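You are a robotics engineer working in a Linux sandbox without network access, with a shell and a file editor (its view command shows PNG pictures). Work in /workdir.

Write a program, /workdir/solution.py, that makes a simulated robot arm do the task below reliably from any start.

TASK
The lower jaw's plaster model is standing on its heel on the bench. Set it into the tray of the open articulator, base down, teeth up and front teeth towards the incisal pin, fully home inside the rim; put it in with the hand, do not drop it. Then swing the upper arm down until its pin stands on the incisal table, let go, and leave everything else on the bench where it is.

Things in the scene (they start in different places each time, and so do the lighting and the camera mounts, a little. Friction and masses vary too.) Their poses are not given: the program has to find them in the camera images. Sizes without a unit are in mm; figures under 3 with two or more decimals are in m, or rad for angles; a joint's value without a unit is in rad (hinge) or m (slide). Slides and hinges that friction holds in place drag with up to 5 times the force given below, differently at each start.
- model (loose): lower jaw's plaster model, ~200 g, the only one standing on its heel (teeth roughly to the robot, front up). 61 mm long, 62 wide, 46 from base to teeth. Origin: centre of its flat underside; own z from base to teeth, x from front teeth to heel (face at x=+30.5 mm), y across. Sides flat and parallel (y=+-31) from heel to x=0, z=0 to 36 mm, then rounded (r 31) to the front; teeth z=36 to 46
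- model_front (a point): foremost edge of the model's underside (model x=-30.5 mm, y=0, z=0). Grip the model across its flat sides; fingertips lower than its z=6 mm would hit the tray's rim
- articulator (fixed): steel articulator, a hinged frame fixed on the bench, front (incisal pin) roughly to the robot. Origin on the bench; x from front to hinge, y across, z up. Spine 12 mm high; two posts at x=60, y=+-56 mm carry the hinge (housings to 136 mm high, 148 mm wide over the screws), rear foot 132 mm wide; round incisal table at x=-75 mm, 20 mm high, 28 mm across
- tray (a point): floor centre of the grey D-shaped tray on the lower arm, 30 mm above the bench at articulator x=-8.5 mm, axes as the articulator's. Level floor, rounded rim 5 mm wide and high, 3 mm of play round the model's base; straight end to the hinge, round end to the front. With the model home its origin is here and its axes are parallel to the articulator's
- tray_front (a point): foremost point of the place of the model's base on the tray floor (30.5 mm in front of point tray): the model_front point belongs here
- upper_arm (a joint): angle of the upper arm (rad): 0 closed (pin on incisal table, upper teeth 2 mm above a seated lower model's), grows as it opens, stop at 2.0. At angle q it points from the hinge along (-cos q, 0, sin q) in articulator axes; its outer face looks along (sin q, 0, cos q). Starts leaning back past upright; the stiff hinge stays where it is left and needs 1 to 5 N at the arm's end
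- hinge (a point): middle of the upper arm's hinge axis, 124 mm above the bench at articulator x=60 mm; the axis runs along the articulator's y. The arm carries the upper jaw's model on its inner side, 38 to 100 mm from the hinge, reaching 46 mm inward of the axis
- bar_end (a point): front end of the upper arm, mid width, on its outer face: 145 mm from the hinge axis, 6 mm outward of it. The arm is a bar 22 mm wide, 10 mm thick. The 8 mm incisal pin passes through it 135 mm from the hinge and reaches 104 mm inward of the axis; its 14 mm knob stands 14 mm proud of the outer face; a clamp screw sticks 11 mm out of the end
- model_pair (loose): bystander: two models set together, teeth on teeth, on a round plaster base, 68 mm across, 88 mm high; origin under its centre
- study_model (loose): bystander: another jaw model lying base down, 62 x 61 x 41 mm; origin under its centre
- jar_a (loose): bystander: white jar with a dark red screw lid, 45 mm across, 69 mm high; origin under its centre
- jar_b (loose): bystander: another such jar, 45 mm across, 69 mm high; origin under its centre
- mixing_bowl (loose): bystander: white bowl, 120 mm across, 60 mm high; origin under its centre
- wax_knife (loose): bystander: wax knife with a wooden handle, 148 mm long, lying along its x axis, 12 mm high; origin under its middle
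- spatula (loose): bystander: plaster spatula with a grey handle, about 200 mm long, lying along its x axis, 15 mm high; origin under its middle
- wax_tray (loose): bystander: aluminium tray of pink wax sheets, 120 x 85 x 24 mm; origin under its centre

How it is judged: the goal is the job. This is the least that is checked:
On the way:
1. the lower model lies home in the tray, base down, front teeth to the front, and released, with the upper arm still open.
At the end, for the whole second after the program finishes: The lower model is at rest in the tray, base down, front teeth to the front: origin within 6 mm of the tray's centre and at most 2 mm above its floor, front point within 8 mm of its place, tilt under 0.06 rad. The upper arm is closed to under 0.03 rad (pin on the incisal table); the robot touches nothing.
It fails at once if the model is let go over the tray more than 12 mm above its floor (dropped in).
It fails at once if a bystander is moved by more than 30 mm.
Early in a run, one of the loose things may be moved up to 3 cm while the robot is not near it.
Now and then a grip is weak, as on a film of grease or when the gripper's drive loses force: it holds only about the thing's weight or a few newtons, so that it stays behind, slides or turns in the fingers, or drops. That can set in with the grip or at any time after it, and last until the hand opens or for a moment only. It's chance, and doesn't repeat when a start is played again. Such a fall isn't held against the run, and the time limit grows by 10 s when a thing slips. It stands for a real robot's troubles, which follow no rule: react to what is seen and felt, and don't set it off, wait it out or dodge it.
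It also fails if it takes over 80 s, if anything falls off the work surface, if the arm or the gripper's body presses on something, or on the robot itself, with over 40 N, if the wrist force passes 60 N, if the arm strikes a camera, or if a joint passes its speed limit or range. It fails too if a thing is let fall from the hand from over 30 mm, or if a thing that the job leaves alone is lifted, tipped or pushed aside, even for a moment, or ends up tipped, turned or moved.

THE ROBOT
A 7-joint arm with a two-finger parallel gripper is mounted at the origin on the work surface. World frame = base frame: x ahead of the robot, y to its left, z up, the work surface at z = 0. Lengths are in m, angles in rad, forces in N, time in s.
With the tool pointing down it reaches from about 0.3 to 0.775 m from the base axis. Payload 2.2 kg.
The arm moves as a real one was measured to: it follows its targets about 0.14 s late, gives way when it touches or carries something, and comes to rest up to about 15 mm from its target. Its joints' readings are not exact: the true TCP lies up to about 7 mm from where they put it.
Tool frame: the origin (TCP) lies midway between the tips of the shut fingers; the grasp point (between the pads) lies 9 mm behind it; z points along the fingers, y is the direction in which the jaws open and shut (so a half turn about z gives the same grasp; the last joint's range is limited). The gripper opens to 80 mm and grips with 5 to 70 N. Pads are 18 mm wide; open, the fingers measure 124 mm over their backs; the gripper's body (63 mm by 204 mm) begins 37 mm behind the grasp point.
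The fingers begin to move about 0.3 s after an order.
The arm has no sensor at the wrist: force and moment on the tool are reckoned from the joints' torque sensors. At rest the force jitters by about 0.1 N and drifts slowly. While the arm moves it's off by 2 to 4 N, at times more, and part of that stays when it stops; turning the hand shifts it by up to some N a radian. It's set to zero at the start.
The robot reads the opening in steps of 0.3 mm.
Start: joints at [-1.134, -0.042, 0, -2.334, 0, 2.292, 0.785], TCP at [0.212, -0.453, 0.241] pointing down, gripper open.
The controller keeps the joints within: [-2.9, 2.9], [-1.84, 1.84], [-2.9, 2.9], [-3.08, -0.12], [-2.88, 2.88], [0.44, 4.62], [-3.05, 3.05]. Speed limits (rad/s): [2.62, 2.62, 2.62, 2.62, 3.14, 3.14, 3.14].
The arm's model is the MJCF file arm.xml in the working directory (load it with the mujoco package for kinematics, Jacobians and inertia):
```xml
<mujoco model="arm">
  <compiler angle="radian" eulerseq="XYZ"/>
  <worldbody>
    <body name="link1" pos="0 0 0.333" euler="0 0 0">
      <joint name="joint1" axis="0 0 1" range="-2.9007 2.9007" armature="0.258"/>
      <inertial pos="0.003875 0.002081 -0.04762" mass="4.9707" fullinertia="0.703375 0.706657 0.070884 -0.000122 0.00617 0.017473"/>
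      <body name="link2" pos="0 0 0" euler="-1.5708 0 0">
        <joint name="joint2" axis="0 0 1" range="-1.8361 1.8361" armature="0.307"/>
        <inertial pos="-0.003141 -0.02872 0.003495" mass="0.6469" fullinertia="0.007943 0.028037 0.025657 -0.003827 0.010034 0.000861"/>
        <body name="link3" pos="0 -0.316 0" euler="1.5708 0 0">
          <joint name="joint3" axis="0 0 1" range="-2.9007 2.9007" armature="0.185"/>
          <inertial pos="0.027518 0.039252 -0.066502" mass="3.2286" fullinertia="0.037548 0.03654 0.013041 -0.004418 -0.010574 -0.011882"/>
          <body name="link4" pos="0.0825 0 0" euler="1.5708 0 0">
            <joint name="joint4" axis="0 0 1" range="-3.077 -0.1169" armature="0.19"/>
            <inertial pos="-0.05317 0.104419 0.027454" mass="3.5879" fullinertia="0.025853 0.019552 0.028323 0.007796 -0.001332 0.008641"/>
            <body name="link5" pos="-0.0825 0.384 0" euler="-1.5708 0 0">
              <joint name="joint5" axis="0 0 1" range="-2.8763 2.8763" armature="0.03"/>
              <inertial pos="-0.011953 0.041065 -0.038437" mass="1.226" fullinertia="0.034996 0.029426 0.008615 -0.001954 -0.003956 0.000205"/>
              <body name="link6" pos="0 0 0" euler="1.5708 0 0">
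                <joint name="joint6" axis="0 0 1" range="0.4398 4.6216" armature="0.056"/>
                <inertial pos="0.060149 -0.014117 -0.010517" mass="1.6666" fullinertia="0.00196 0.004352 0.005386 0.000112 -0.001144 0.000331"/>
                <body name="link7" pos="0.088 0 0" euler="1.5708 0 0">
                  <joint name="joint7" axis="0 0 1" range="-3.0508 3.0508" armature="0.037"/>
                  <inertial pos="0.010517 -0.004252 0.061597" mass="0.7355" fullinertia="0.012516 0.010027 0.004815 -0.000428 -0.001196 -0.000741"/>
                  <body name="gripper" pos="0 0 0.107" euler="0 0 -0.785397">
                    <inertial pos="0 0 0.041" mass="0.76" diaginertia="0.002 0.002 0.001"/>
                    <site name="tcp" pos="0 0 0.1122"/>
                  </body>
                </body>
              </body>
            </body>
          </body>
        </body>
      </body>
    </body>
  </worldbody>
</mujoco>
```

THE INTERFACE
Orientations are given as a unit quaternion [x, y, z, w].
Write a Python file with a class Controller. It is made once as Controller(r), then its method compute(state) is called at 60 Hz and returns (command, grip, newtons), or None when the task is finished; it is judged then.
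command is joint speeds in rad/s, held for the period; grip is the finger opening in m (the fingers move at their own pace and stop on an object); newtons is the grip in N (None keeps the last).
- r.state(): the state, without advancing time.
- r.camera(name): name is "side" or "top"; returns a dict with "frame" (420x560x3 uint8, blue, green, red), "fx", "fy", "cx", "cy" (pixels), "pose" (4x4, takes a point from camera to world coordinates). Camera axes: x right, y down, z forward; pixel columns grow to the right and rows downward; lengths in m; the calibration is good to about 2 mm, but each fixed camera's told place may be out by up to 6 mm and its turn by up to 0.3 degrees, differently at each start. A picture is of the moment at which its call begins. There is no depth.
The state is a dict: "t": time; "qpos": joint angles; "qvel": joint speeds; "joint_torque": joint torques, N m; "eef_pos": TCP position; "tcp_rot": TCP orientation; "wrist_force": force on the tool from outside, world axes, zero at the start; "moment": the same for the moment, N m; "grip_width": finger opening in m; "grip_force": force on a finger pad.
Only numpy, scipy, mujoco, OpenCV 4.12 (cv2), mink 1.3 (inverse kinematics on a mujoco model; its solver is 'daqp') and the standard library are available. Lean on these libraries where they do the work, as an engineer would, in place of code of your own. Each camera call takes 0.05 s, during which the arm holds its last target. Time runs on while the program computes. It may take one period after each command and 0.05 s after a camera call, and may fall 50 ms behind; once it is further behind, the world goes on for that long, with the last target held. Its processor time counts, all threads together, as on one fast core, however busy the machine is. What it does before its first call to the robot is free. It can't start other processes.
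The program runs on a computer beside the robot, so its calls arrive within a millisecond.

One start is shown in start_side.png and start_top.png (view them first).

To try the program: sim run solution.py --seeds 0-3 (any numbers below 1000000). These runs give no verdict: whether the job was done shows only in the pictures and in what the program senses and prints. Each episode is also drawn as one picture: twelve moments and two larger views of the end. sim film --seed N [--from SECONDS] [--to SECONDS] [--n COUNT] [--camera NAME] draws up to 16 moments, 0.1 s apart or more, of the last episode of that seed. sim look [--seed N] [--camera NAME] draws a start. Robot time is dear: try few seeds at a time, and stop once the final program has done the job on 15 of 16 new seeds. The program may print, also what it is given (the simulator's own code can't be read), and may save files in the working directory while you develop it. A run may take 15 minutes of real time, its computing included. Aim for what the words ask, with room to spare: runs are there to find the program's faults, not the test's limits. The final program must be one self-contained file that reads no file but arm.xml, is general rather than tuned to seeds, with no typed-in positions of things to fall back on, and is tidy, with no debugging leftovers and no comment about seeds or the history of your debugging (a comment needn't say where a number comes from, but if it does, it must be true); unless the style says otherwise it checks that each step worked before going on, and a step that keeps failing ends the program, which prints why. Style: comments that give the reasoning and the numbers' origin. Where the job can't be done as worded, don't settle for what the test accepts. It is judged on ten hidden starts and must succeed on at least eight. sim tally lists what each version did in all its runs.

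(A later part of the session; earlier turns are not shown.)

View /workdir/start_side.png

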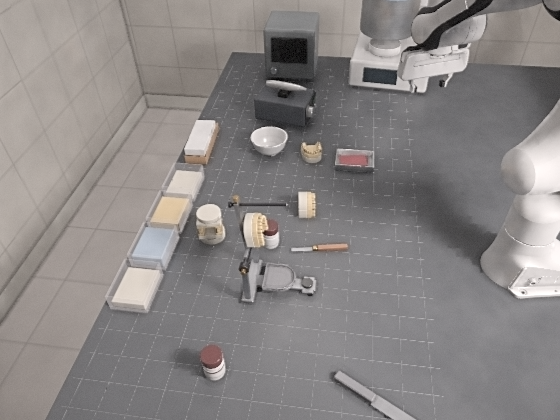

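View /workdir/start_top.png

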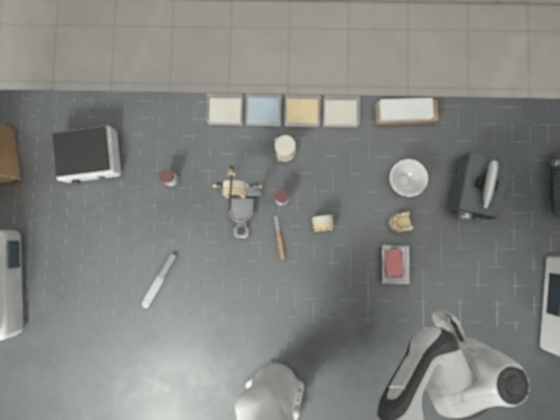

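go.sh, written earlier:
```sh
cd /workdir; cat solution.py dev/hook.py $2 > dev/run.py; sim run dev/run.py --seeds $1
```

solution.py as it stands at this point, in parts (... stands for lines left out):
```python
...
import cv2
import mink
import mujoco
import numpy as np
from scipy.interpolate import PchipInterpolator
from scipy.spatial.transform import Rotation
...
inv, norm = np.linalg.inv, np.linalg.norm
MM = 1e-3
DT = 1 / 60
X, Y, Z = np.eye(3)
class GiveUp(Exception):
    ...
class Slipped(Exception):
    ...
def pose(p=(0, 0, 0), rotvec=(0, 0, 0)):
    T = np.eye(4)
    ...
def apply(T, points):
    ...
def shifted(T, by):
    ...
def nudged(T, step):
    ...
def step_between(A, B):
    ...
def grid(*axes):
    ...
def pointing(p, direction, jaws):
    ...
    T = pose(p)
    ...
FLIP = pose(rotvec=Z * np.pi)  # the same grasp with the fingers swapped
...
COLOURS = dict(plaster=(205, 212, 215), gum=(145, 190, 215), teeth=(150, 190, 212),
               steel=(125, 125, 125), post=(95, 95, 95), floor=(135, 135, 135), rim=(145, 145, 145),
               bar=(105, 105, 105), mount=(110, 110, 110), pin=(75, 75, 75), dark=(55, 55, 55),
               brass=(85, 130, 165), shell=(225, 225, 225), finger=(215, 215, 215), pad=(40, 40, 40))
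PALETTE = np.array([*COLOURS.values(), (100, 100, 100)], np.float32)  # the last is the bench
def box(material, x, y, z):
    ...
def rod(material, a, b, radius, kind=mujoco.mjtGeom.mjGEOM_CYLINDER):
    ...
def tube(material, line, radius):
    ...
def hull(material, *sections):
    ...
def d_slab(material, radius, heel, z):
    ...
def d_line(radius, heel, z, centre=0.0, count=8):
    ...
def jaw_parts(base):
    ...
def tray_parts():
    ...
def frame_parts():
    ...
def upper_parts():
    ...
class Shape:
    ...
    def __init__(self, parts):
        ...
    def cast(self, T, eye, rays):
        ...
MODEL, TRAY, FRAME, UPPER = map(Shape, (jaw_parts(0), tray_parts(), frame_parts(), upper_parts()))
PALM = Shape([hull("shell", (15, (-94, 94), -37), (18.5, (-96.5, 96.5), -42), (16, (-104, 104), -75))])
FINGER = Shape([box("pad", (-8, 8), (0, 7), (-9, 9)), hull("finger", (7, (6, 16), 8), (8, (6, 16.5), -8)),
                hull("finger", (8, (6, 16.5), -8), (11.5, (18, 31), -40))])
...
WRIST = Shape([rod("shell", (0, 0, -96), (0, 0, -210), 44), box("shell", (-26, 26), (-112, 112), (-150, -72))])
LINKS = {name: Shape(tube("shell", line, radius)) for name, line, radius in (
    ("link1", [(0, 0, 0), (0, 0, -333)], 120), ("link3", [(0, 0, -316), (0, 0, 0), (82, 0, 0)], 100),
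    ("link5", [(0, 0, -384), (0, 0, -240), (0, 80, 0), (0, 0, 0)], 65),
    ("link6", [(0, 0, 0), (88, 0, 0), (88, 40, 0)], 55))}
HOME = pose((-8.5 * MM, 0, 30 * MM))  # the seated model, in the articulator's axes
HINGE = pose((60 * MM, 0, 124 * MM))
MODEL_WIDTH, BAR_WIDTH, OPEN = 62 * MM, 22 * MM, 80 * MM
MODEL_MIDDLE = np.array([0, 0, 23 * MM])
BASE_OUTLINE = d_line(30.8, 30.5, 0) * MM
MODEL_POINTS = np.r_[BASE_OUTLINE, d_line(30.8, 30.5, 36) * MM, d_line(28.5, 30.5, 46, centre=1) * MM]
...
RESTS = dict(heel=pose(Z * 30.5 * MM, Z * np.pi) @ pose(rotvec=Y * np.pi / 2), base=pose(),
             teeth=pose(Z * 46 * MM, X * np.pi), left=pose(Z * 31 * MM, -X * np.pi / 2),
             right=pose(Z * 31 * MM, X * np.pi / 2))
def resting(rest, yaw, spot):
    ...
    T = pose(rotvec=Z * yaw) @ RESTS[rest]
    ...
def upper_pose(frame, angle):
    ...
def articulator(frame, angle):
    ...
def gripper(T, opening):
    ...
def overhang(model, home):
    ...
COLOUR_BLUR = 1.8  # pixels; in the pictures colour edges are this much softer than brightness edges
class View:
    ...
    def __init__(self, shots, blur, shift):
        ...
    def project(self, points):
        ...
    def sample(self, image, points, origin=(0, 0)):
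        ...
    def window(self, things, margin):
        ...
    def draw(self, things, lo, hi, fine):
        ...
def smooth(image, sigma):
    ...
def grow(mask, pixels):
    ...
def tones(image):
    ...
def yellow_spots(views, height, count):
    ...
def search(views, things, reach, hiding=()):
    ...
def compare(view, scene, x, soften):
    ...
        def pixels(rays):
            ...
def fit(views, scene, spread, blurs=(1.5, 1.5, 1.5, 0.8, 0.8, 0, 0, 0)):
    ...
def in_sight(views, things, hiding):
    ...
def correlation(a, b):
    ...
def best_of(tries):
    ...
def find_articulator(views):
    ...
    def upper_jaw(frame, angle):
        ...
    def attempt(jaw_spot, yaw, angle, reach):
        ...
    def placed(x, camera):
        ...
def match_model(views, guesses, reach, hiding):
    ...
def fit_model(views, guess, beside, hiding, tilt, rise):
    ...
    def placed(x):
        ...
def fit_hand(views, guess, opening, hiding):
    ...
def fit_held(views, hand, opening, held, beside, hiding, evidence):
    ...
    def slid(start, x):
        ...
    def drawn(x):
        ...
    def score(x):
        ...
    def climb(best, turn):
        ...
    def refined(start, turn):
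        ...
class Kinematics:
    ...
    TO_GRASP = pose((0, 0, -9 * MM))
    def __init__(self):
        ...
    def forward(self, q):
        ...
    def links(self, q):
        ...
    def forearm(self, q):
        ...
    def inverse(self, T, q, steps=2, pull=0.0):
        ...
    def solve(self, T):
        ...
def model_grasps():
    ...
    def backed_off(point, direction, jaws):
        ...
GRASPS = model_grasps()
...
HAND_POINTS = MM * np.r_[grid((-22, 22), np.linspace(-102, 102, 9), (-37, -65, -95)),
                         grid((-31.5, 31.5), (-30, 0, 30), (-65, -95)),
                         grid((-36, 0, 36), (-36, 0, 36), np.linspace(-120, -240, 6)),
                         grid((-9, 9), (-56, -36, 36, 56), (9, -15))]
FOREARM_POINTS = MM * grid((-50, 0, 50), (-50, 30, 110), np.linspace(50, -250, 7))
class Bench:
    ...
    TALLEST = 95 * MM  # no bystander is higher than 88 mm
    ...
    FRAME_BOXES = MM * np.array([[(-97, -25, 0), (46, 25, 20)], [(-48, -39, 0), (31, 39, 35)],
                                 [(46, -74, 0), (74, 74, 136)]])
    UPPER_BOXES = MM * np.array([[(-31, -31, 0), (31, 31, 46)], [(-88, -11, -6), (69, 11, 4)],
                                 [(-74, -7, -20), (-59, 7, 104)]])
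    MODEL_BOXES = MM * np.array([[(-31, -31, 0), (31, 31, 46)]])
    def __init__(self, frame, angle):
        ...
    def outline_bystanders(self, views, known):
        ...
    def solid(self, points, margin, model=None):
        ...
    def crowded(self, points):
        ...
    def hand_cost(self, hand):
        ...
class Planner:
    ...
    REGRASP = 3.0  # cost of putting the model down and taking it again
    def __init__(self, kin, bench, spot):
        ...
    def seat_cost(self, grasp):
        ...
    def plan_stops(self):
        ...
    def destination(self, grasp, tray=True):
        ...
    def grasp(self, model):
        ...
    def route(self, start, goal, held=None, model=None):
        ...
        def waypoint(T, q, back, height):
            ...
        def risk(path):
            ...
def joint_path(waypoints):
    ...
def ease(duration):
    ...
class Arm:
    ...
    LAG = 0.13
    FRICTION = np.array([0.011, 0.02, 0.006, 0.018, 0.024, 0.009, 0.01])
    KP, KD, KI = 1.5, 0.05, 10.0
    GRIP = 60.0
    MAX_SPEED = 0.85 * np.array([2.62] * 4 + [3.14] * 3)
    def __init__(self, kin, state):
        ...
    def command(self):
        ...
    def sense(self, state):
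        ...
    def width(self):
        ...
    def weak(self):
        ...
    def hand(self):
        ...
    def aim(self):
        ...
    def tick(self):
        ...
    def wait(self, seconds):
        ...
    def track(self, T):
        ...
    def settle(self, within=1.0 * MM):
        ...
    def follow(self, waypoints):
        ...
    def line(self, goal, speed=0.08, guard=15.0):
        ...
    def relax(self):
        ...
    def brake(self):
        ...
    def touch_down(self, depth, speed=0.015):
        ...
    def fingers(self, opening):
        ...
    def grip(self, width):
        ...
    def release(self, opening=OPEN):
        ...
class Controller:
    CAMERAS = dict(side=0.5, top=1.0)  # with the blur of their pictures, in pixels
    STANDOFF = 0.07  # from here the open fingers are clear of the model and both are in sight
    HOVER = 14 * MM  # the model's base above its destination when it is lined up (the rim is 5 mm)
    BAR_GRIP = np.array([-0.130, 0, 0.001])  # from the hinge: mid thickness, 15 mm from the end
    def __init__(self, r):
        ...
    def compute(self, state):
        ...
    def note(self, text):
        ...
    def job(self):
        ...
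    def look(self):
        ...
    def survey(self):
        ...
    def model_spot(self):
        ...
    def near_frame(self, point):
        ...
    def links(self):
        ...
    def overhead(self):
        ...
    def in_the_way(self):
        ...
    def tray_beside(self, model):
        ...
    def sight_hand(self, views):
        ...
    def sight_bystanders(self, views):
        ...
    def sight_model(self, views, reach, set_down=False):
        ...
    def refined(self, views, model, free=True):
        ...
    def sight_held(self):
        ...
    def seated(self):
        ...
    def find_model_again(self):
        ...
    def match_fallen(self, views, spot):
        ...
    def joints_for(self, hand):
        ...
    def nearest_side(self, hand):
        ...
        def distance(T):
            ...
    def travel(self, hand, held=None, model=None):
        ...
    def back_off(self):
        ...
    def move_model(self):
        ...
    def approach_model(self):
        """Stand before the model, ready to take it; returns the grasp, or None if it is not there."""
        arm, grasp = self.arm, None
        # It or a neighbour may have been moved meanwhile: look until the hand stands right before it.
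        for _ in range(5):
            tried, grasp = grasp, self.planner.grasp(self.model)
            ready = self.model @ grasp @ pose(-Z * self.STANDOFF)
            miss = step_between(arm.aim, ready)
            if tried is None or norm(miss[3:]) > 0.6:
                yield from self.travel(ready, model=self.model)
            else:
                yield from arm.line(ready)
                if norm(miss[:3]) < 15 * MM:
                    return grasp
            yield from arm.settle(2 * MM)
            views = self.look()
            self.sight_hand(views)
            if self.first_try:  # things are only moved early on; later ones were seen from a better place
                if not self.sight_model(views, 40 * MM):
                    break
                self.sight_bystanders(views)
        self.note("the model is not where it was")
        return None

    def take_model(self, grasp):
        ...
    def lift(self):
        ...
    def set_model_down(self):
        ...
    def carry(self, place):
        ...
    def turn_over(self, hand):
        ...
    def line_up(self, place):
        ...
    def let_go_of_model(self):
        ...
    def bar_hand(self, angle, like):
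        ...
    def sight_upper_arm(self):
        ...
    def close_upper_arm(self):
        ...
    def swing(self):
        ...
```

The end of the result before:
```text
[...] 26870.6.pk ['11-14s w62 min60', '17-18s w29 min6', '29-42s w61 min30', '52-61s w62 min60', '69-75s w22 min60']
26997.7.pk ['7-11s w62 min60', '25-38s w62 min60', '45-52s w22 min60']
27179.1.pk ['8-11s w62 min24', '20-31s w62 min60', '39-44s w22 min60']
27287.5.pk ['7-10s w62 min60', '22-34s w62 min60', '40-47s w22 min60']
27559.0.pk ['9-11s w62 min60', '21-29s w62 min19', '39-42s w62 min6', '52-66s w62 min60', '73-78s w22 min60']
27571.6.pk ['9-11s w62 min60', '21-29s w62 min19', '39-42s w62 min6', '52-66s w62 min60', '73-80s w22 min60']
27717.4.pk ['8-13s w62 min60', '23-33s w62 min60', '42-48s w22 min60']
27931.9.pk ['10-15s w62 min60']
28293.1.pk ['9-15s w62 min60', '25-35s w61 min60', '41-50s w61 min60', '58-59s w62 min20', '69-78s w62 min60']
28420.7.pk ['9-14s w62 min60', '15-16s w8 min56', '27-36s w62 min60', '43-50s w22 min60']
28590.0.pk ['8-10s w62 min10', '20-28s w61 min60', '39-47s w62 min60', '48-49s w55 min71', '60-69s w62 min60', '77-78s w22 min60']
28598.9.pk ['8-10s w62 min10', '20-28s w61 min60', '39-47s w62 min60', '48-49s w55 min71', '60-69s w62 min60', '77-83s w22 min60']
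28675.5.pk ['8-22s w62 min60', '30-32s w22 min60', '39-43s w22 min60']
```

```bash
cd /workdir && python - <<'EOF'
import ast,re
s=open('solution.py').read();t=ast.parse(s)
names=set()
for n in ast.walk(t):
    if isinstance(n,(ast.FunctionDef,ast.ClassDef)): names.add(n.name)
    elif isinstance(n,ast.Name) and isinstance(n.ctx,ast.Store): names.add(n.id)
    elif isinstance(n,ast.Attribute) and isinstance(n.ctx,ast.Store): names.add(n.attr)
    elif isinstance(n,ast.arg): names.add(n.arg)
print([n for n in names if len(re.findall(r'\b'+n+r'\b',s))<2])
print([(i+1,len(l)) for i,l in enumerate(s.splitlines()) if len(l)>118])
EOF
grep -n -i -e DBG -e seed -e debug solution.py; echo "t:1.2" > dev/inj.txt; bash dev/go.sh 22-25 | grep -v -e fit_hand -e drawn
```

```text
['compute', 'Controller']
[(733, 119), (1081, 120)]
seed 22: ran (37.45 s, 5.4 s of it while the program computed)
  peaks (forces smoothed over 0.04 s; joint_speed as a share of its limit): {'wrist_N': 24.14, 'joint_speed': 0.78}
  printed:
          [0.0] match_model 0.90
          [0.0] fit_model [562.7 136.1  33.6]
          [5.1] match_model 0.88
          [5.1] fit_model rel [ 20.4 257.4   3.8] [ 216.6   11.3 -216.8] over 257.1
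          [13.6] fit_held d [1.3 0.  4.3] [0. 0. 0.] grasp [ 0.5  0.  32.8] rel [-37.1   1.9  31.3] [ 0.  -0.2  0.5] over 36.9 []
          [15.7] fit_held d [ 0.9  0.  -0.7] [0. 0. 0.] grasp [ 1.7  0.  32.9] rel [ 0.5  2.4 13.9] [-0.1 -0.3  0.1] over 2.2 []
          [16.9] fit_held d [ 0.2  0.  -0.4] [0. 0. 0.] grasp [ 2.1  0.  32.8] rel [-0.4  0.2 14.5] [ 0.  -0.1 -0. ] over 0.3 []
          [19.3] fit_held d [-0.1  0.   0.9] [0. 0. 0.] grasp [ 1.4  0.  33.3] rel [ 1.4 -0.1  0.4] [-0.  -0.6 -0. ] over 1.4 []
          [22.1] match_model 0.80
          [22.1] fit_model rel [ 0.6 -1.4  0. ] [ 0.  -0.   0.2] over 1.2
     22.1 s  the model is home
     35.6 s  the upper arm stands at -0.006 rad
     35.6 s  the upper arm is closed
    data/run1799228904.7.pk
seed 23: ran (38.96 s, 5.61 s of it while the program computed)
  peaks (forces smoothed over 0.04 s; joint_speed as a share of its limit): {'wrist_N': 23.54, 'joint_speed': 0.78}
  printed:
          [0.0] match_model 0.90
          [0.0] fit_model [ 587.  -130.8   33.9]
          [4.6] match_model 0.93
          [4.6] fit_model rel [  80.4 -315.     3.3] [ 219.5    5.9 -219.3] over 314.7
          [6.4] match_model 0.91
          [6.4] fit_model rel [  80.5 -315.3    3. ] [ 219.7    5.5 -219.4] over 315.0
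          [15.7] fit_held d [ 3.7  0.  -2.6] [0. 0. 0.] grasp [ 6.8  0.  29.5] rel [-42.8  -2.4  28.6] [-0.2 -0.2  0.3] over 42.6 []
          [17.6] fit_held d [ 0.4  0.  -0. ] [ 0. -0.  0.] grasp [ 7.1  0.  29.8] rel [-0.4  1.7 13.4] [ 0.3 -0.2 -0.3] over 1.5 []
          [20.0] fit_held d [-0.3  0.  -0.2] [ 0. -0.  0.] grasp [ 7.   0.  29.4] rel [ 0.6 -0.5  2.3] [ 0.1 -0.5 -0.1] over 0.6 []
          [22.9] match_model 0.84
          [22.9] fit_model rel [ 1. -2.  0.] [-0.  -0.   0.2] over 1.8
     22.9 s  the model is home
     37.1 s  the upper arm stands at 0.016 rad
     37.1 s  the upper arm is closed
    data/run1799228911.1.pk
seed 24: ran (47.25 s, 5.8 s of it while the program computed)
  peaks (forces smoothed over 0.04 s; joint_speed as a share of its limit): {'wrist_N': 23.88, 'joint_speed': 0.78}
  printed:
          [0.0] match_model 0.90
          [0.0] fit_model [563.3 154.2  30.5]
          [5.8] match_model 0.90
          [5.8] fit_model rel [-16.  279.1   0.9] [-211.3   22.1  211. ] over 278.4
          [7.5] match_model 0.91
          [7.5] fit_model rel [-16.  279.1   1. ] [-211.3   22.2  211. ] over 278.4
     10.9 s  no firm grip (62 mm, 19 N)
          [13.2] match_model 0.91
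          [13.2] fit_model rel [-15.1 280.6   1. ] [-211.4   22.1  211. ] over 279.8
          [23.3] fit_held d [-1.1  0.   2.4] [ 0. -0.  0.] grasp [ 0.3  0.  30.5] rel [-36.6   5.   36. ] [ 0.2  0.1 -0.1] over 36.6 []
          [25.5] fit_held d [-1.1  0.  -2.4] [ 0. -0.  0.] grasp [ 1.3  0.  28.1] rel [ 0.7 -0.8 13.3] [-0.1 -0.3  0.2] over 0.7 []
          [28.4] fit_held d [-0.3  0.   0.3] [ 0. -0.  0.] grasp [ 0.8  0.  28.1] rel [0.6 0.3 4.9] [ 0.  -0.3  0. ] over 0.6 []
          [31.3] match_model 0.83
          [31.3] fit_model rel [ 2.7  1.  -0. ] [-0.  -0.  -0.8] over 3.0
     31.3 s  the model is home
     45.5 s  the upper arm stands at -0.005 rad
     45.5 s  the upper arm is closed
    data/run1799228925.8.pk
seed 25: ran (36.83 s, 5.04 s of it while the program computed)
  peaks (forces smoothed over 0.04 s; joint_speed as a share of its limit): {'wrist_N': 23.43, 'joint_speed': 0.78}
  printed:
          [0.0] match_model 0.89
          [0.0] fit_model [ 537.6 -181.5   33.1]
          [4.8] match_model 0.90
          [4.8] fit_model rel [  18.7 -302.7    3.3] [ 210.5   23.1 -210.6] over 301.8
          [13.6] fit_held d [ 0.3  0.  -1.2] [0. 0. 0.] grasp [ 3.5  0.  29.1] rel [-42.3  -4.4  30.2] [-0.2  0.2  0.2] over 42.3 []
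          [15.7] fit_held d [ 0.3  0.  -0. ] [0. 0. 0.] grasp [ 3.7  0.  29.2] rel [-0.2  0.9 13.8] [ 0.1 -0.2 -0.2] over 0.7 []
          [17.9] fit_held d [ 0.4  0.  -0.4] [ 0. -0.  0.] grasp [ 4.3  0.  29.3] rel [0.2 0.4 1.7] [ 0.  -0.5  0. ] over 0.2 []
          [20.9] match_model 0.80
          [20.9] fit_model rel [ 0.7 -0.3  0. ] [-0.  -0.  -1.5] over 1.2
     20.9 s  the model is home
     34.9 s  the upper arm stands at -0.008 rad
     34.9 s  the upper arm is closed
    data/run1799228902.6.pk
4 run
```

```bash
cd /workdir && python - <<'EOF'
s=open('solution.py').read()
for i in (733,1081): print(s.splitlines()[i-1])
EOF
echo "t:0.3 t:3.0" > dev/inj.txt; for s in 26 27; do bash dev/go.sh $s dev/inj.py | grep -v -e fit_hand -e drawn; done
```

```text
            points = np.concatenate([np.r_[apply(self.kin.forward(q), carried), self.kin.forearm(q)] for q in samples])
        if norm(spot - self.first_spot) > 0.1 and search(self.first_views, [(MODEL, model)], 34 * MM)[0] > score - 0.08:
seed 26: ran (50.8 s, 7.07 s of it while the program computed)
  peaks (forces smoothed over 0.04 s; joint_speed as a share of its limit): {'wrist_N': 22.06, 'joint_speed': 0.78}
  printed:
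    INJECT t:0.3
          [0.0] match_model 0.86
          [0.0] fit_model [ 595.1 -152.    35.3]
          [4.8] match_model 0.85
          [4.8] fit_model rel [   1.8 -292.8    5.2] [-208.7   26.6  208.6] over 291.6
      8.8 s  the model slipped
          [13.7] match_model 0.84
          [13.7] match_model 0.80
          [13.7] match_model 0.58
          [13.7] fit_model rel [ -17.7 -287.8    4.8] [-210.    24.1  210. ] over 287.7
          [13.7] fit_model rel [ -17.7 -287.8    4.9] [-209.8   24.5  209.8] over 287.8
          [26.0] fit_held d [1.9 0.  0.2] [0. 0. 0.] grasp [ 3.5  0.  30.3] rel [-44.5  -0.9  30.8] [-0.3  0.1  0.2] over 44.3 []
          [28.3] fit_held d [0.5 0.  0.2] [0. 0. 0.] grasp [ 3.7  0.  30.8] rel [ 0.5 -0.7 11.2] [ 0.1 -0.2 -0.1] over 0.5 []
          [30.1] fit_held d [-0.3  0.  -0.1] [0. 0. 0.] grasp [ 3.5  0.  30.5] rel [-0.2 -0.2 13.8] [-0.1  0.3  0.2] over 0.1 []
          [32.6] fit_held d [-0.3  0.  -0. ] [0. 0. 0.] grasp [ 3.2  0.  30.2] rel [0.6 0.2 3.2] [-0.1 -0.5 -0.1] over 0.6 []
          [35.2] match_model 0.81
          [35.2] fit_model rel [ 0.7 -0.5  0. ] [-0.  -0.1  0.3] over 0.8
     35.2 s  the model is home
     48.9 s  the upper arm stands at -0.010 rad
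     48.9 s  the upper arm is closed
    data/run1799229040.1.pk
1 run
seed 27: ran (51.37 s, 7.07 s of it while the program computed)
  peaks (forces smoothed over 0.04 s; joint_speed as a share of its limit): {'wrist_N': 16.58, 'joint_speed': 0.78}
  printed:
    INJECT t:3.0
          [0.0] match_model 0.89
          [0.0] fit_model [588.7 146.1  33.8]
          [5.5] match_model 0.89
          [5.5] fit_model rel [-18.  255.3   4. ] [-219.3    6.4  219.2] over 255.5
          [7.0] match_model 0.88
          [7.0] fit_model rel [-17.9 255.8   4.3] [-220.5    4.1  220.3] over 256.1
     13.8 s  the model slipped
          [17.0] match_model 0.83
          [17.0] match_model 0.78
          [17.0] match_model 0.58
          [17.0] fit_model rel [-94.  225.9 -27.5] [-0.  -0.  22.1] over 244.1
          [17.0] fit_model rel [-94.  225.9 -27.4] [-0.  -0.  22.2] over 244.1
          [27.7] fit_held d [-0.4  0.   1.2] [-0. -0. -0.] grasp [ 2.6  0.  30.6] rel [-38.8   0.7  31.7] [-0.2 -0.1 -0.2] over 38.6 []
          [29.8] fit_held d [ 0.6  0.  -0.7] [ 0.  0. -0.] grasp [ 2.7  0.  29.6] rel [ 1.  -0.7 12.6] [-0.  -0.3  0.1] over 1.0 []
          [32.9] fit_held d [-0.4  0.  -1.1] [-0. -0. -0.] grasp [ 3.7  0.  29.1] rel [0.7 0.4 0.5] [-0.1 -0.4  0.1] over 0.7 []
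          [35.6] match_model 0.81
          [35.6] fit_model rel [ 0.8 -1.5  0. ] [ 0.  -0.   2.3] over 1.5
     35.6 s  the model is home
     49.6 s  the upper arm stands at -0.003 rad
     49.6 s  the upper arm is closed
    data/run1799229170.6.pk
1 run
```

```bash
cd /workdir && python - <<'EOF'
s=open('solution.py').read()
def rep(a,b):
    global s
    assert s.count(a)==1,a
    s=s.replace(a,b)
rep('''            points = np.concatenate([np.r_[apply(self.kin.forward(q), carried), self.kin.forearm(q)] for q in samples])
''','''            points = np.concatenate([np.r_[apply(self.kin.forward(q), carried), self.kin.forearm(q)]
                                     for q in samples])
''')
rep('''        if norm(spot - self.first_spot) > 0.1 and search(self.first_views, [(MODEL, model)], 34 * MM)[0] > score - 0.08:
            score = 0
''','''        if norm(spot - self.first_spot) > 0.1:
            if search(self.first_views, [(MODEL, model)], 34 * MM)[0] > score - 0.08:
                score = 0
''')
rep("# things are only moved early on; later ones were seen from a better place","# things are only moved early on, and a later try follows a fresh look")
open('solution.py','w').write(s)
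EOF
sim run solution.py --seeds 100-107
```

```text
seed 100: ran (39.18 s, 5.97 s of it while the program computed)
  peaks (forces smoothed over 0.04 s; joint_speed as a share of its limit): {'wrist_N': 20.0, 'joint_speed': 0.78}
  printed:
     24.4 s  the model is home
     37.3 s  the upper arm stands at 0.012 rad
     37.3 s  the upper arm is closed
seed 101: ran (54.9 s, 7.1 s of it while the program computed)
  peaks (forces smoothed over 0.04 s; joint_speed as a share of its limit): {'wrist_N': 23.57, 'joint_speed': 0.78}
  printed:
     13.5 s  the model slipped
     39.4 s  the model is home
     53.1 s  the upper arm stands at -0.010 rad
     53.1 s  the upper arm is closed
seed 102: ran (36.06 s, 4.74 s of it while the program computed)
  peaks (forces smoothed over 0.04 s; joint_speed as a share of its limit): {'wrist_N': 19.54, 'joint_speed': 0.78}
  printed:
     20.6 s  the model is home
     34.2 s  the upper arm stands at 0.000 rad
     34.2 s  the upper arm is closed
seed 103: ran (40.58 s, 5.38 s of it while the program computed)
  peaks (forces smoothed over 0.04 s; joint_speed as a share of its limit): {'wrist_N': 21.69, 'joint_speed': 0.78}
  printed:
     25.6 s  the model is home
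     38.8 s  the upper arm stands at -0.009 rad
     38.8 s  the upper arm is closed
seed 104: ran (43.84 s, 5.46 s of it while the program computed)
  peaks (forces smoothed over 0.04 s; joint_speed as a share of its limit): {'wrist_N': 21.33, 'joint_speed': 0.78}
  printed:
      7.7 s  no firm grip (62 mm, 5 N)
     27.8 s  the model is home
     42.0 s  the upper arm stands at 0.011 rad
     42.0 s  the upper arm is closed
seed 105: ran (39.35 s, 5.62 s of it while the program computed)
  peaks (forces smoothed over 0.04 s; joint_speed as a share of its limit): {'wrist_N': 24.01, 'joint_speed': 0.78}
  printed:
     23.6 s  the model is home
     37.4 s  the upper arm stands at 0.004 rad
     37.4 s  the upper arm is closed
seed 106: ran (36.85 s, 3.9 s of it while the program computed)
  peaks (forces smoothed over 0.04 s; joint_speed as a share of its limit): {'wrist_N': 24.03, 'joint_speed': 0.78}
  printed:
     21.1 s  the model is home
     35.1 s  the upper arm stands at 0.010 rad
     35.1 s  the upper arm is closed
seed 107: ran (38.38 s, 5.38 s of it while the program computed)
  peaks (forces smoothed over 0.04 s; joint_speed as a share of its limit): {'wrist_N': 22.92, 'joint_speed': 0.8}
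  printed:
     22.5 s  the model is home
     36.6 s  the upper arm stands at -0.015 rad
     36.6 s  the upper arm is closed
seed 100 drawn, picture: /workdir/pics/film_59_100.png
seed 101 drawn, picture: /workdir/pics/film_59_101.png
seed 102 drawn, picture: /workdir/pics/film_59_102.png
seed 103 drawn, picture: /workdir/pics/film_59_103.png
seed 104 drawn, picture: /workdir/pics/film_59_104.png
seed 105 drawn, picture: /workdir/pics/film_59_105.png
seed 106 drawn, picture: /workdir/pics/film_59_106.png
seed 107 drawn, picture: /workdir/pics/film_59_107.png
8 run
```

```bash
cd /workdir && sim run solution.py --seeds 108-115
```

View /workdir/pics/film_59_101.png

```text
seed 108: ran (44.03 s, 5.57 s of it while the program computed)
  peaks (forces smoothed over 0.04 s; joint_speed as a share of its limit): {'wrist_N': 21.77, 'joint_speed': 0.78}
  printed:
      8.0 s  no firm grip (62 mm, 5 N)
     28.1 s  the model is home
     42.1 s  the upper arm stands at -0.015 rad
     42.1 s  the upper arm is closed
seed 109: ran (40.11 s, 5.24 s of it while the program computed)
  peaks (forces smoothed over 0.04 s; joint_speed as a share of its limit): {'wrist_N': 20.22, 'joint_speed': 0.78}
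  printed:
     24.0 s  the model is home
     38.3 s  the upper arm stands at -0.011 rad
     38.3 s  the upper arm is closed
seed 110: ran (39.7 s, 4.67 s of it while the program computed)
  peaks (forces smoothed over 0.04 s; joint_speed as a share of its limit): {'wrist_N': 24.32, 'joint_speed': 0.79}
  printed:
     23.8 s  the model is home
     37.9 s  the upper arm stands at -0.011 rad
     37.9 s  the upper arm is closed
seed 111: ran (50.31 s, 4.62 s of it while the program computed)
  peaks (forces smoothed over 0.04 s; joint_speed as a share of its limit): {'wrist_N': 25.01, 'joint_speed': 0.78}
  printed:
     34.6 s  the model is home
     48.5 s  the upper arm stands at -0.015 rad
     48.5 s  the upper arm is closed
seed 112: ran (38.79 s, 6.11 s of it while the program computed)
  peaks (forces smoothed over 0.04 s; joint_speed as a share of its limit): {'wrist_N': 23.67, 'joint_speed': 0.78}
  printed:
     23.5 s  the model is home
     36.9 s  the upper arm stands at -0.002 rad
     36.9 s  the upper arm is closed
seed 113: ran (37.54 s, 5.69 s of it while the program computed)
  peaks (forces smoothed over 0.04 s; joint_speed as a share of its limit): {'wrist_N': 23.07, 'joint_speed': 0.79}
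  printed:
     22.0 s  the model is home
     35.7 s  the upper arm stands at -0.015 rad
     35.7 s  the upper arm is closed
seed 114: ran (37.98 s, 4.16 s of it while the program computed)
  peaks (forces smoothed over 0.04 s; joint_speed as a share of its limit): {'wrist_N': 21.96, 'joint_speed': 0.78}
  printed:
     21.5 s  the model is home
     36.2 s  the upper arm stands at 0.001 rad
     36.2 s  the upper arm is closed
seed 115: ran (38.95 s, 4.58 s of it while the program computed)
  peaks (forces smoothed over 0.04 s; joint_speed as a share of its limit): {'wrist_N': 25.48, 'joint_speed': 0.78}
  printed:
     22.7 s  the model is home
     37.2 s  the upper arm stands at -0.009 rad
     37.2 s  the upper arm is closed
seed 108 drawn, picture: /workdir/pics/film_67_108.png
seed 109 drawn, picture: /workdir/pics/film_67_109.png
seed 110 drawn, picture: /workdir/pics/film_67_110.png
seed 111 drawn, picture: /workdir/pics/film_67_111.png
seed 112 drawn, picture: /workdir/pics/film_67_112.png
seed 113 drawn, picture: /workdir/pics/film_67_113.png
seed 114 drawn, picture: /workdir/pics/film_67_114.png
seed 115 drawn, picture: /workdir/pics/film_67_115.png
8 run
```

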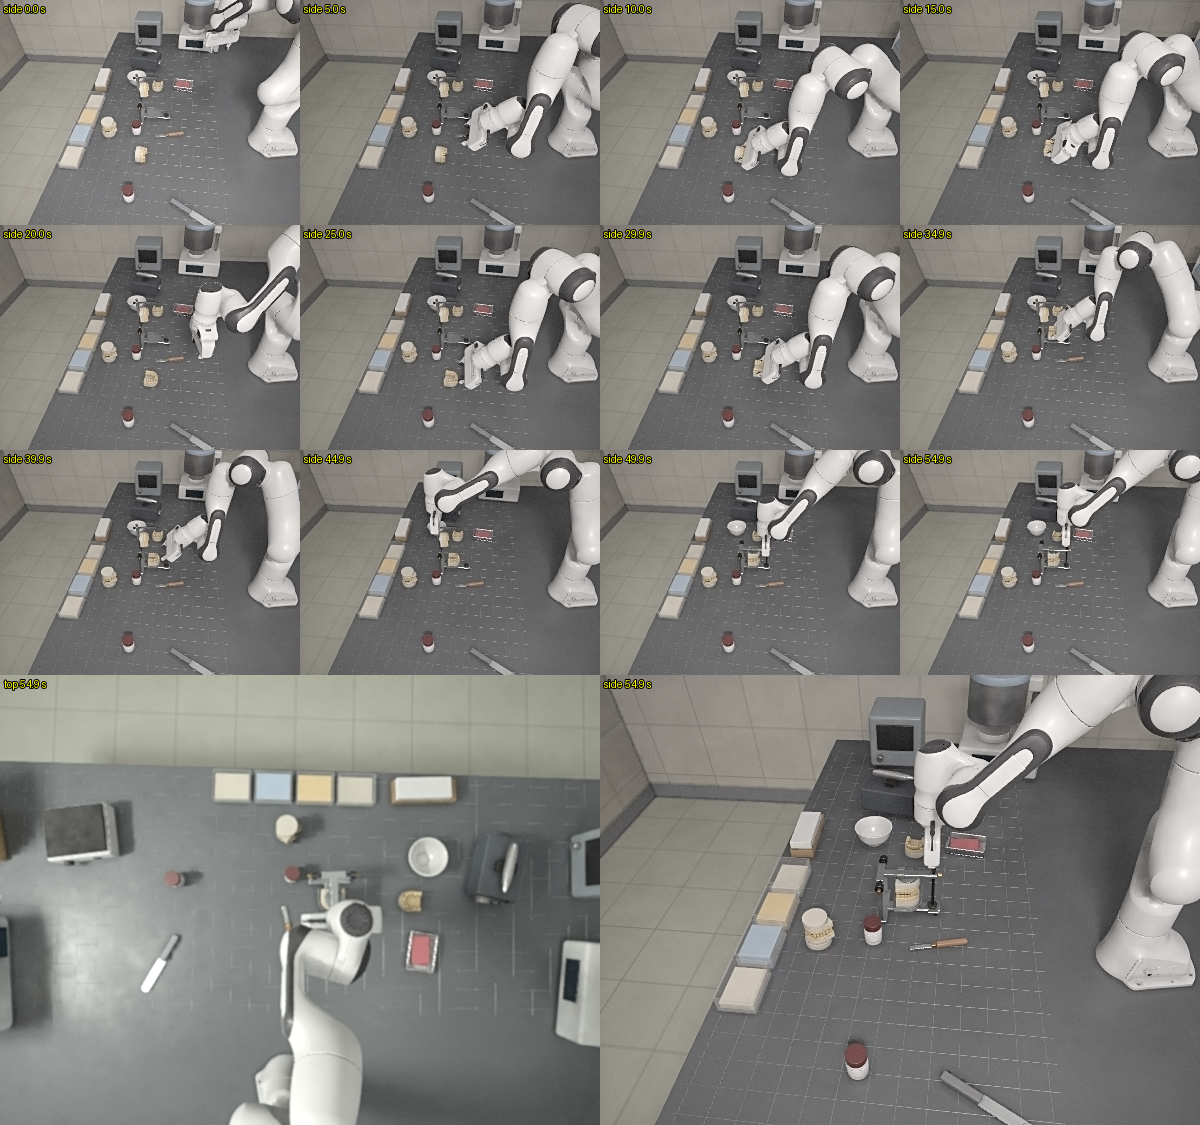

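```bash
cd /workdir && python - <<'EOF'
import cv2,glob,numpy as np
t=[]
for s in range(100,116):
    im=cv2.imread(glob.glob(f'pics/film_*_{s}.png')[-1])[675:,600:]
    c=cv2.resize(im[140:290,210:400],None,fx=2.2,fy=2.2,interpolation=cv2.INTER_CUBIC)
    cv2.putText(c,str(s),(4,20),0,.7,(0,255,255),2);t.append(c)
cv2.imwrite('dev/ends.png',np.vstack([np.hstack(t[i:i+4]) for i in range(0,16,4)]))
EOF
sim film --seed 111 --from 12 --to 35 --n 16 --camera side; sim tally | tail -4
```

View /workdir/dev/ends.png

```text
picture: /workdir/pics/part_2_111.png
version 10, dev/run.py: 4 runs, on seeds 18-21; peak wrist force 19 N, highest fall 31 mm, largest shift of a thing to be left alone 0 mm
version 11, dev/run.py: 4 runs, on seeds 22-25; peak wrist force 24 N, highest fall 0 mm, largest shift of a thing to be left alone 0 mm
version 12, dev/run.py: 2 runs, on seeds 26-27; peak wrist force 22 N, highest fall 44 mm, largest shift of a thing to be left alone 0 mm
version 13, solution.py as it stands: 16 runs, on seeds 100-115; peak wrist force 26 N, highest fall 0 mm, largest shift of a thing to be left alone 0 mm
```

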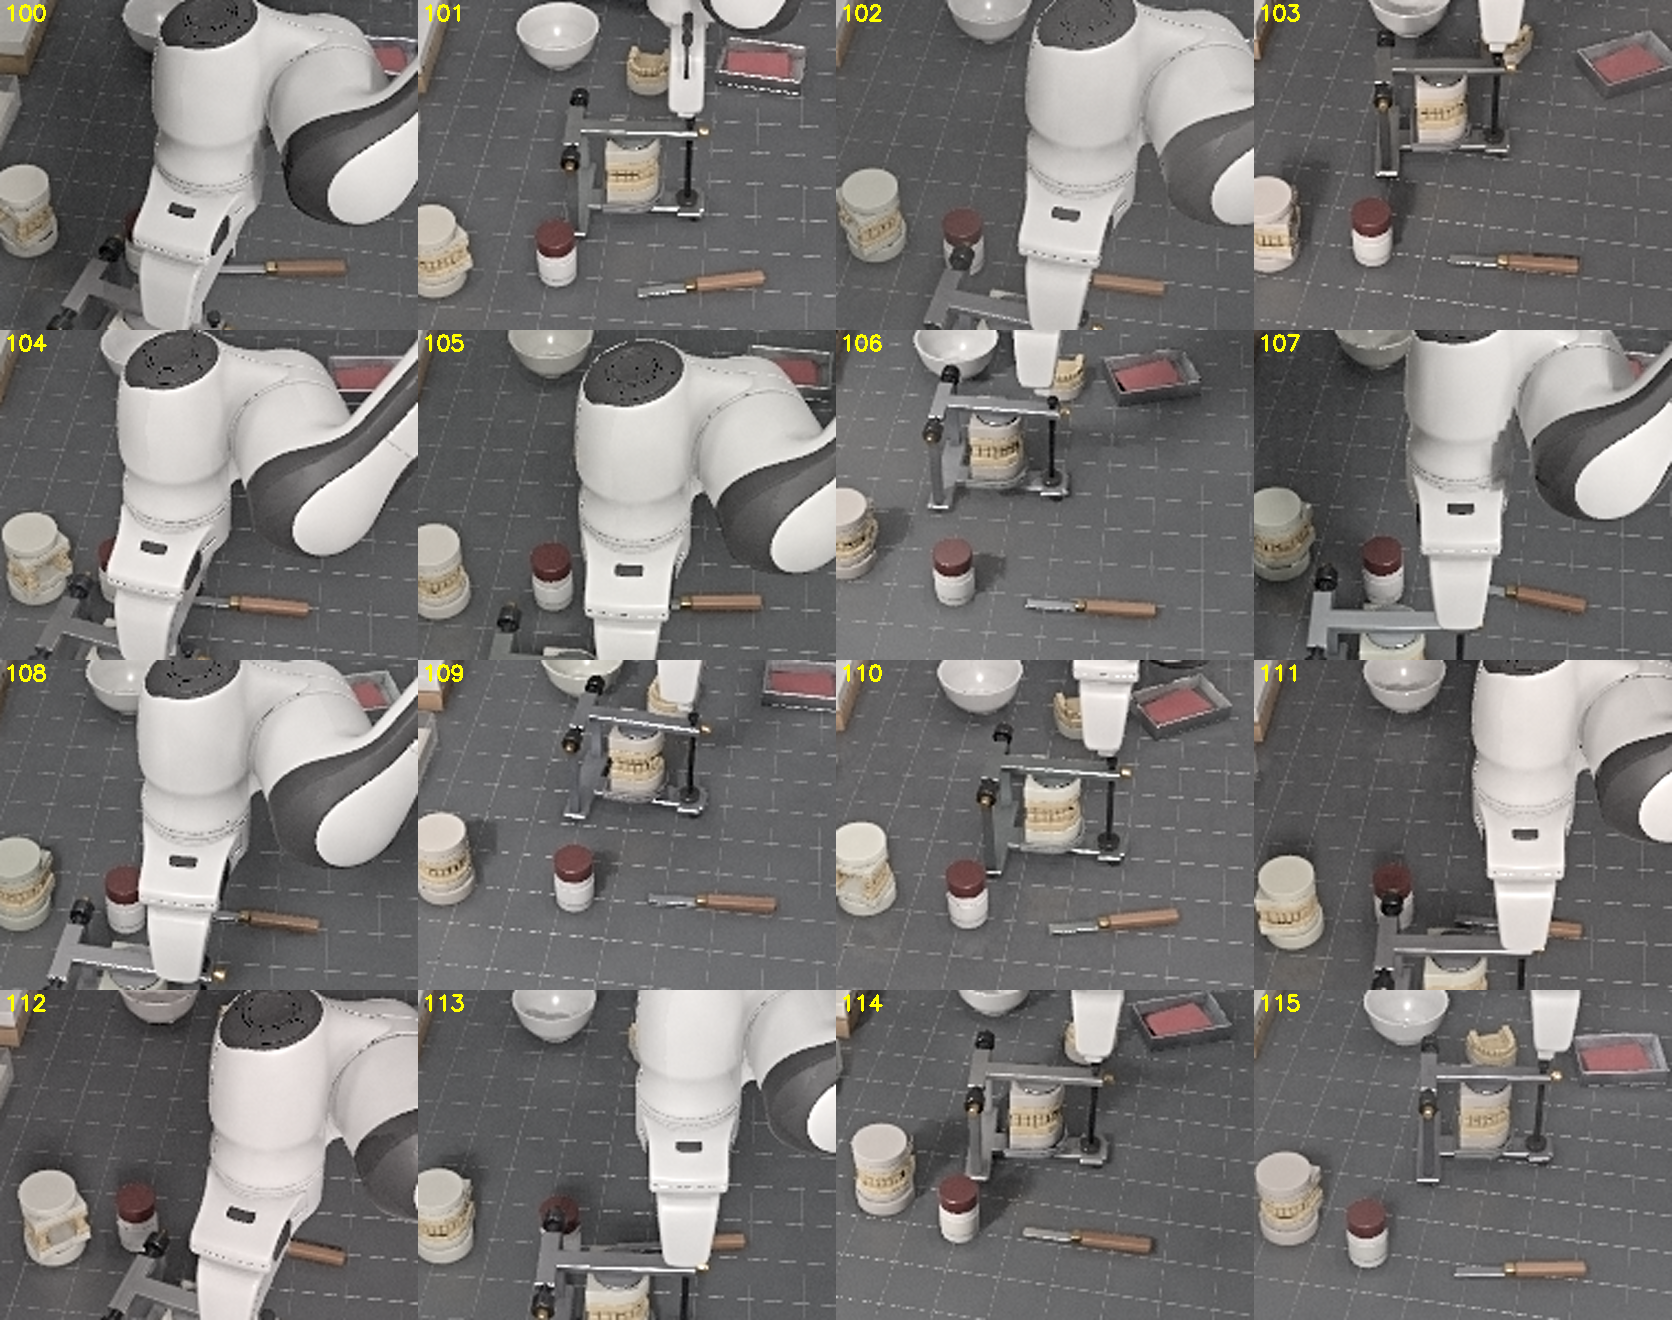

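```bash
cd /workdir && python - <<'EOF'
import cv2,glob,numpy as np
t=[]
for s in (100,102,104,105,107,108,111,112,113):
    im=cv2.imread(glob.glob(f'pics/film_*_{s}.png')[-1])[675:,600:]
    c=cv2.resize(im[230:400,190:390],None,fx=2.4,fy=2.4,interpolation=cv2.INTER_CUBIC)
    cv2.putText(c,str(s),(4,20),0,.7,(0,255,255),2);t.append(c)
cv2.imwrite('dev/ends.png',np.vstack([np.hstack(t[i:i+3]) for i in range(0,9,3)]))
EOF
```

View /workdir/dev/ends.png

View /workdir/pics/part_2_111.png

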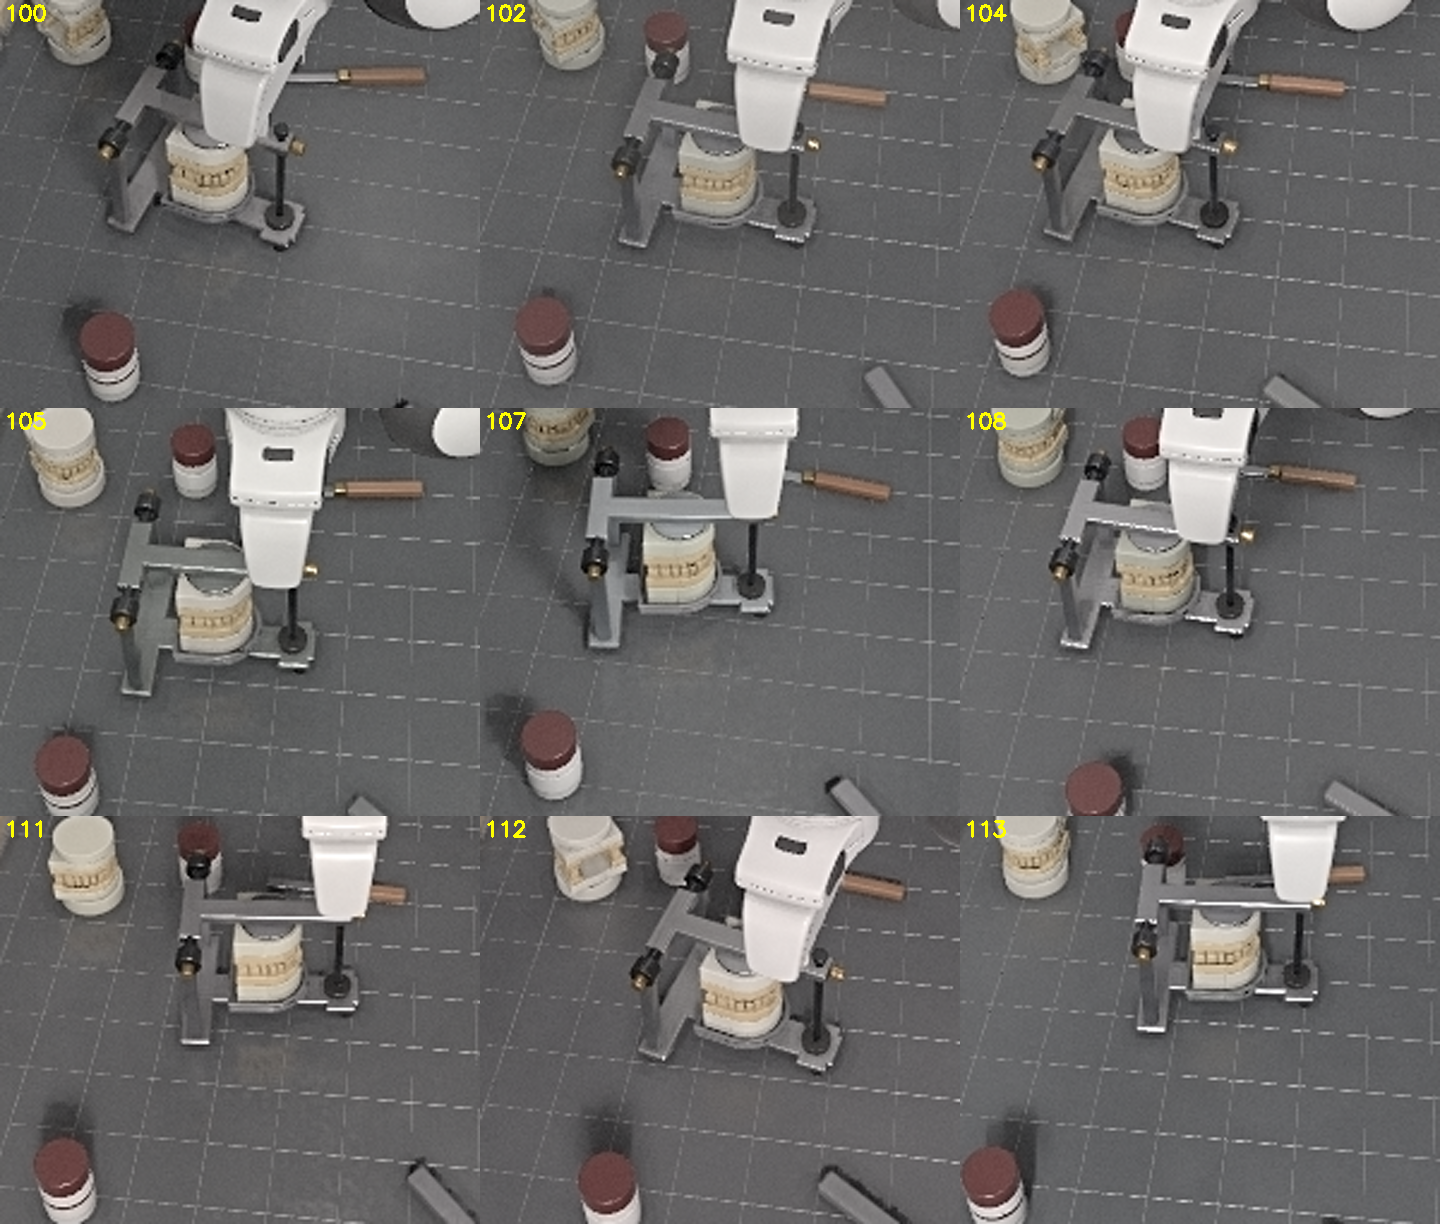

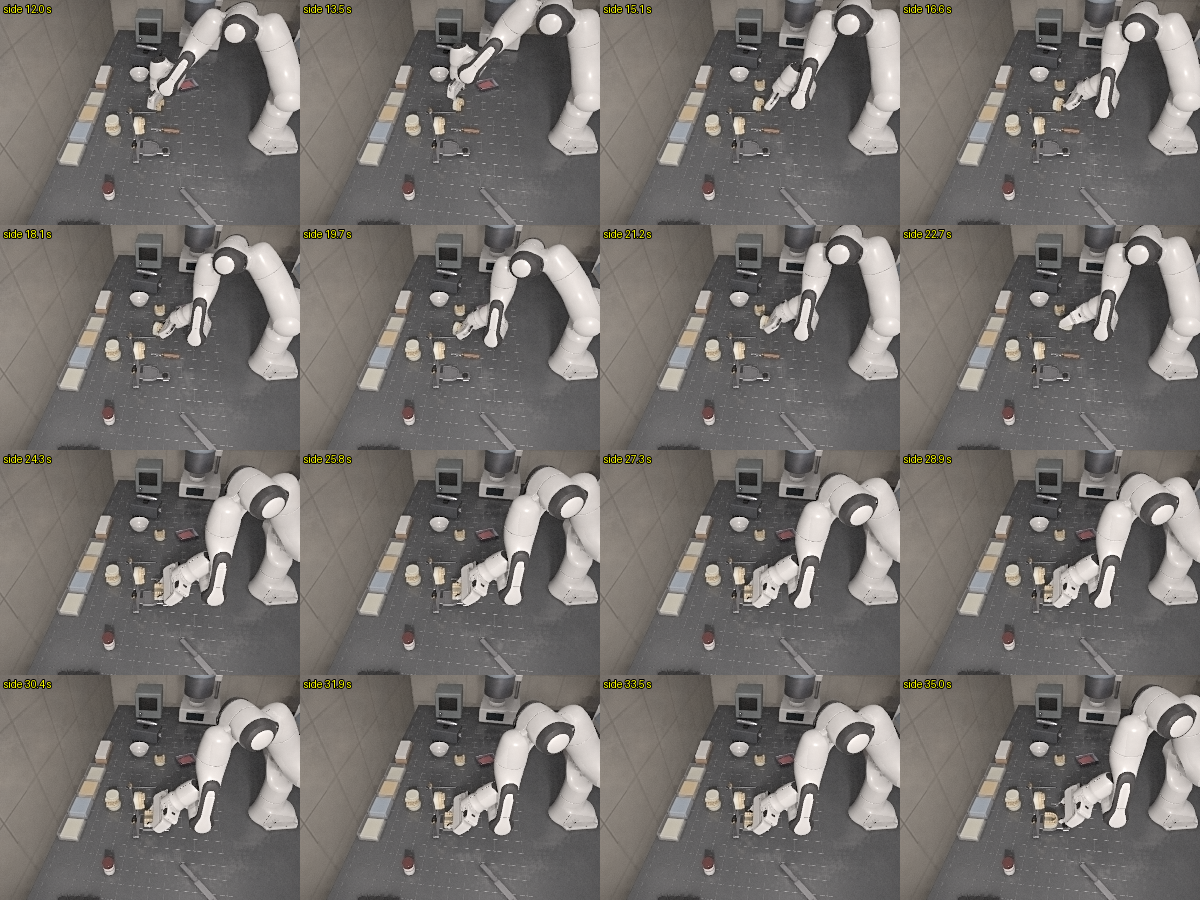

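```bash
cd /workdir && sim film --seed 111 --from 0 --to 15 --n 12 --camera top
```

```text
picture: /workdir/pics/part_3_111.png
```

View /workdir/pics/part_3_111.png

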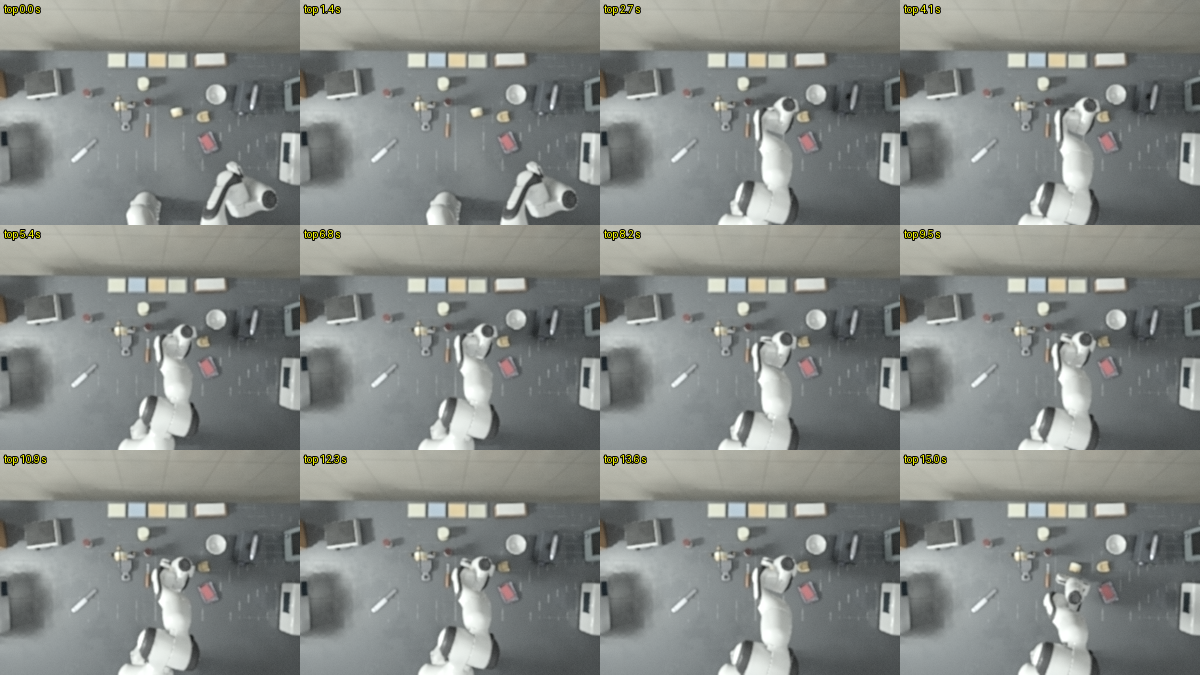

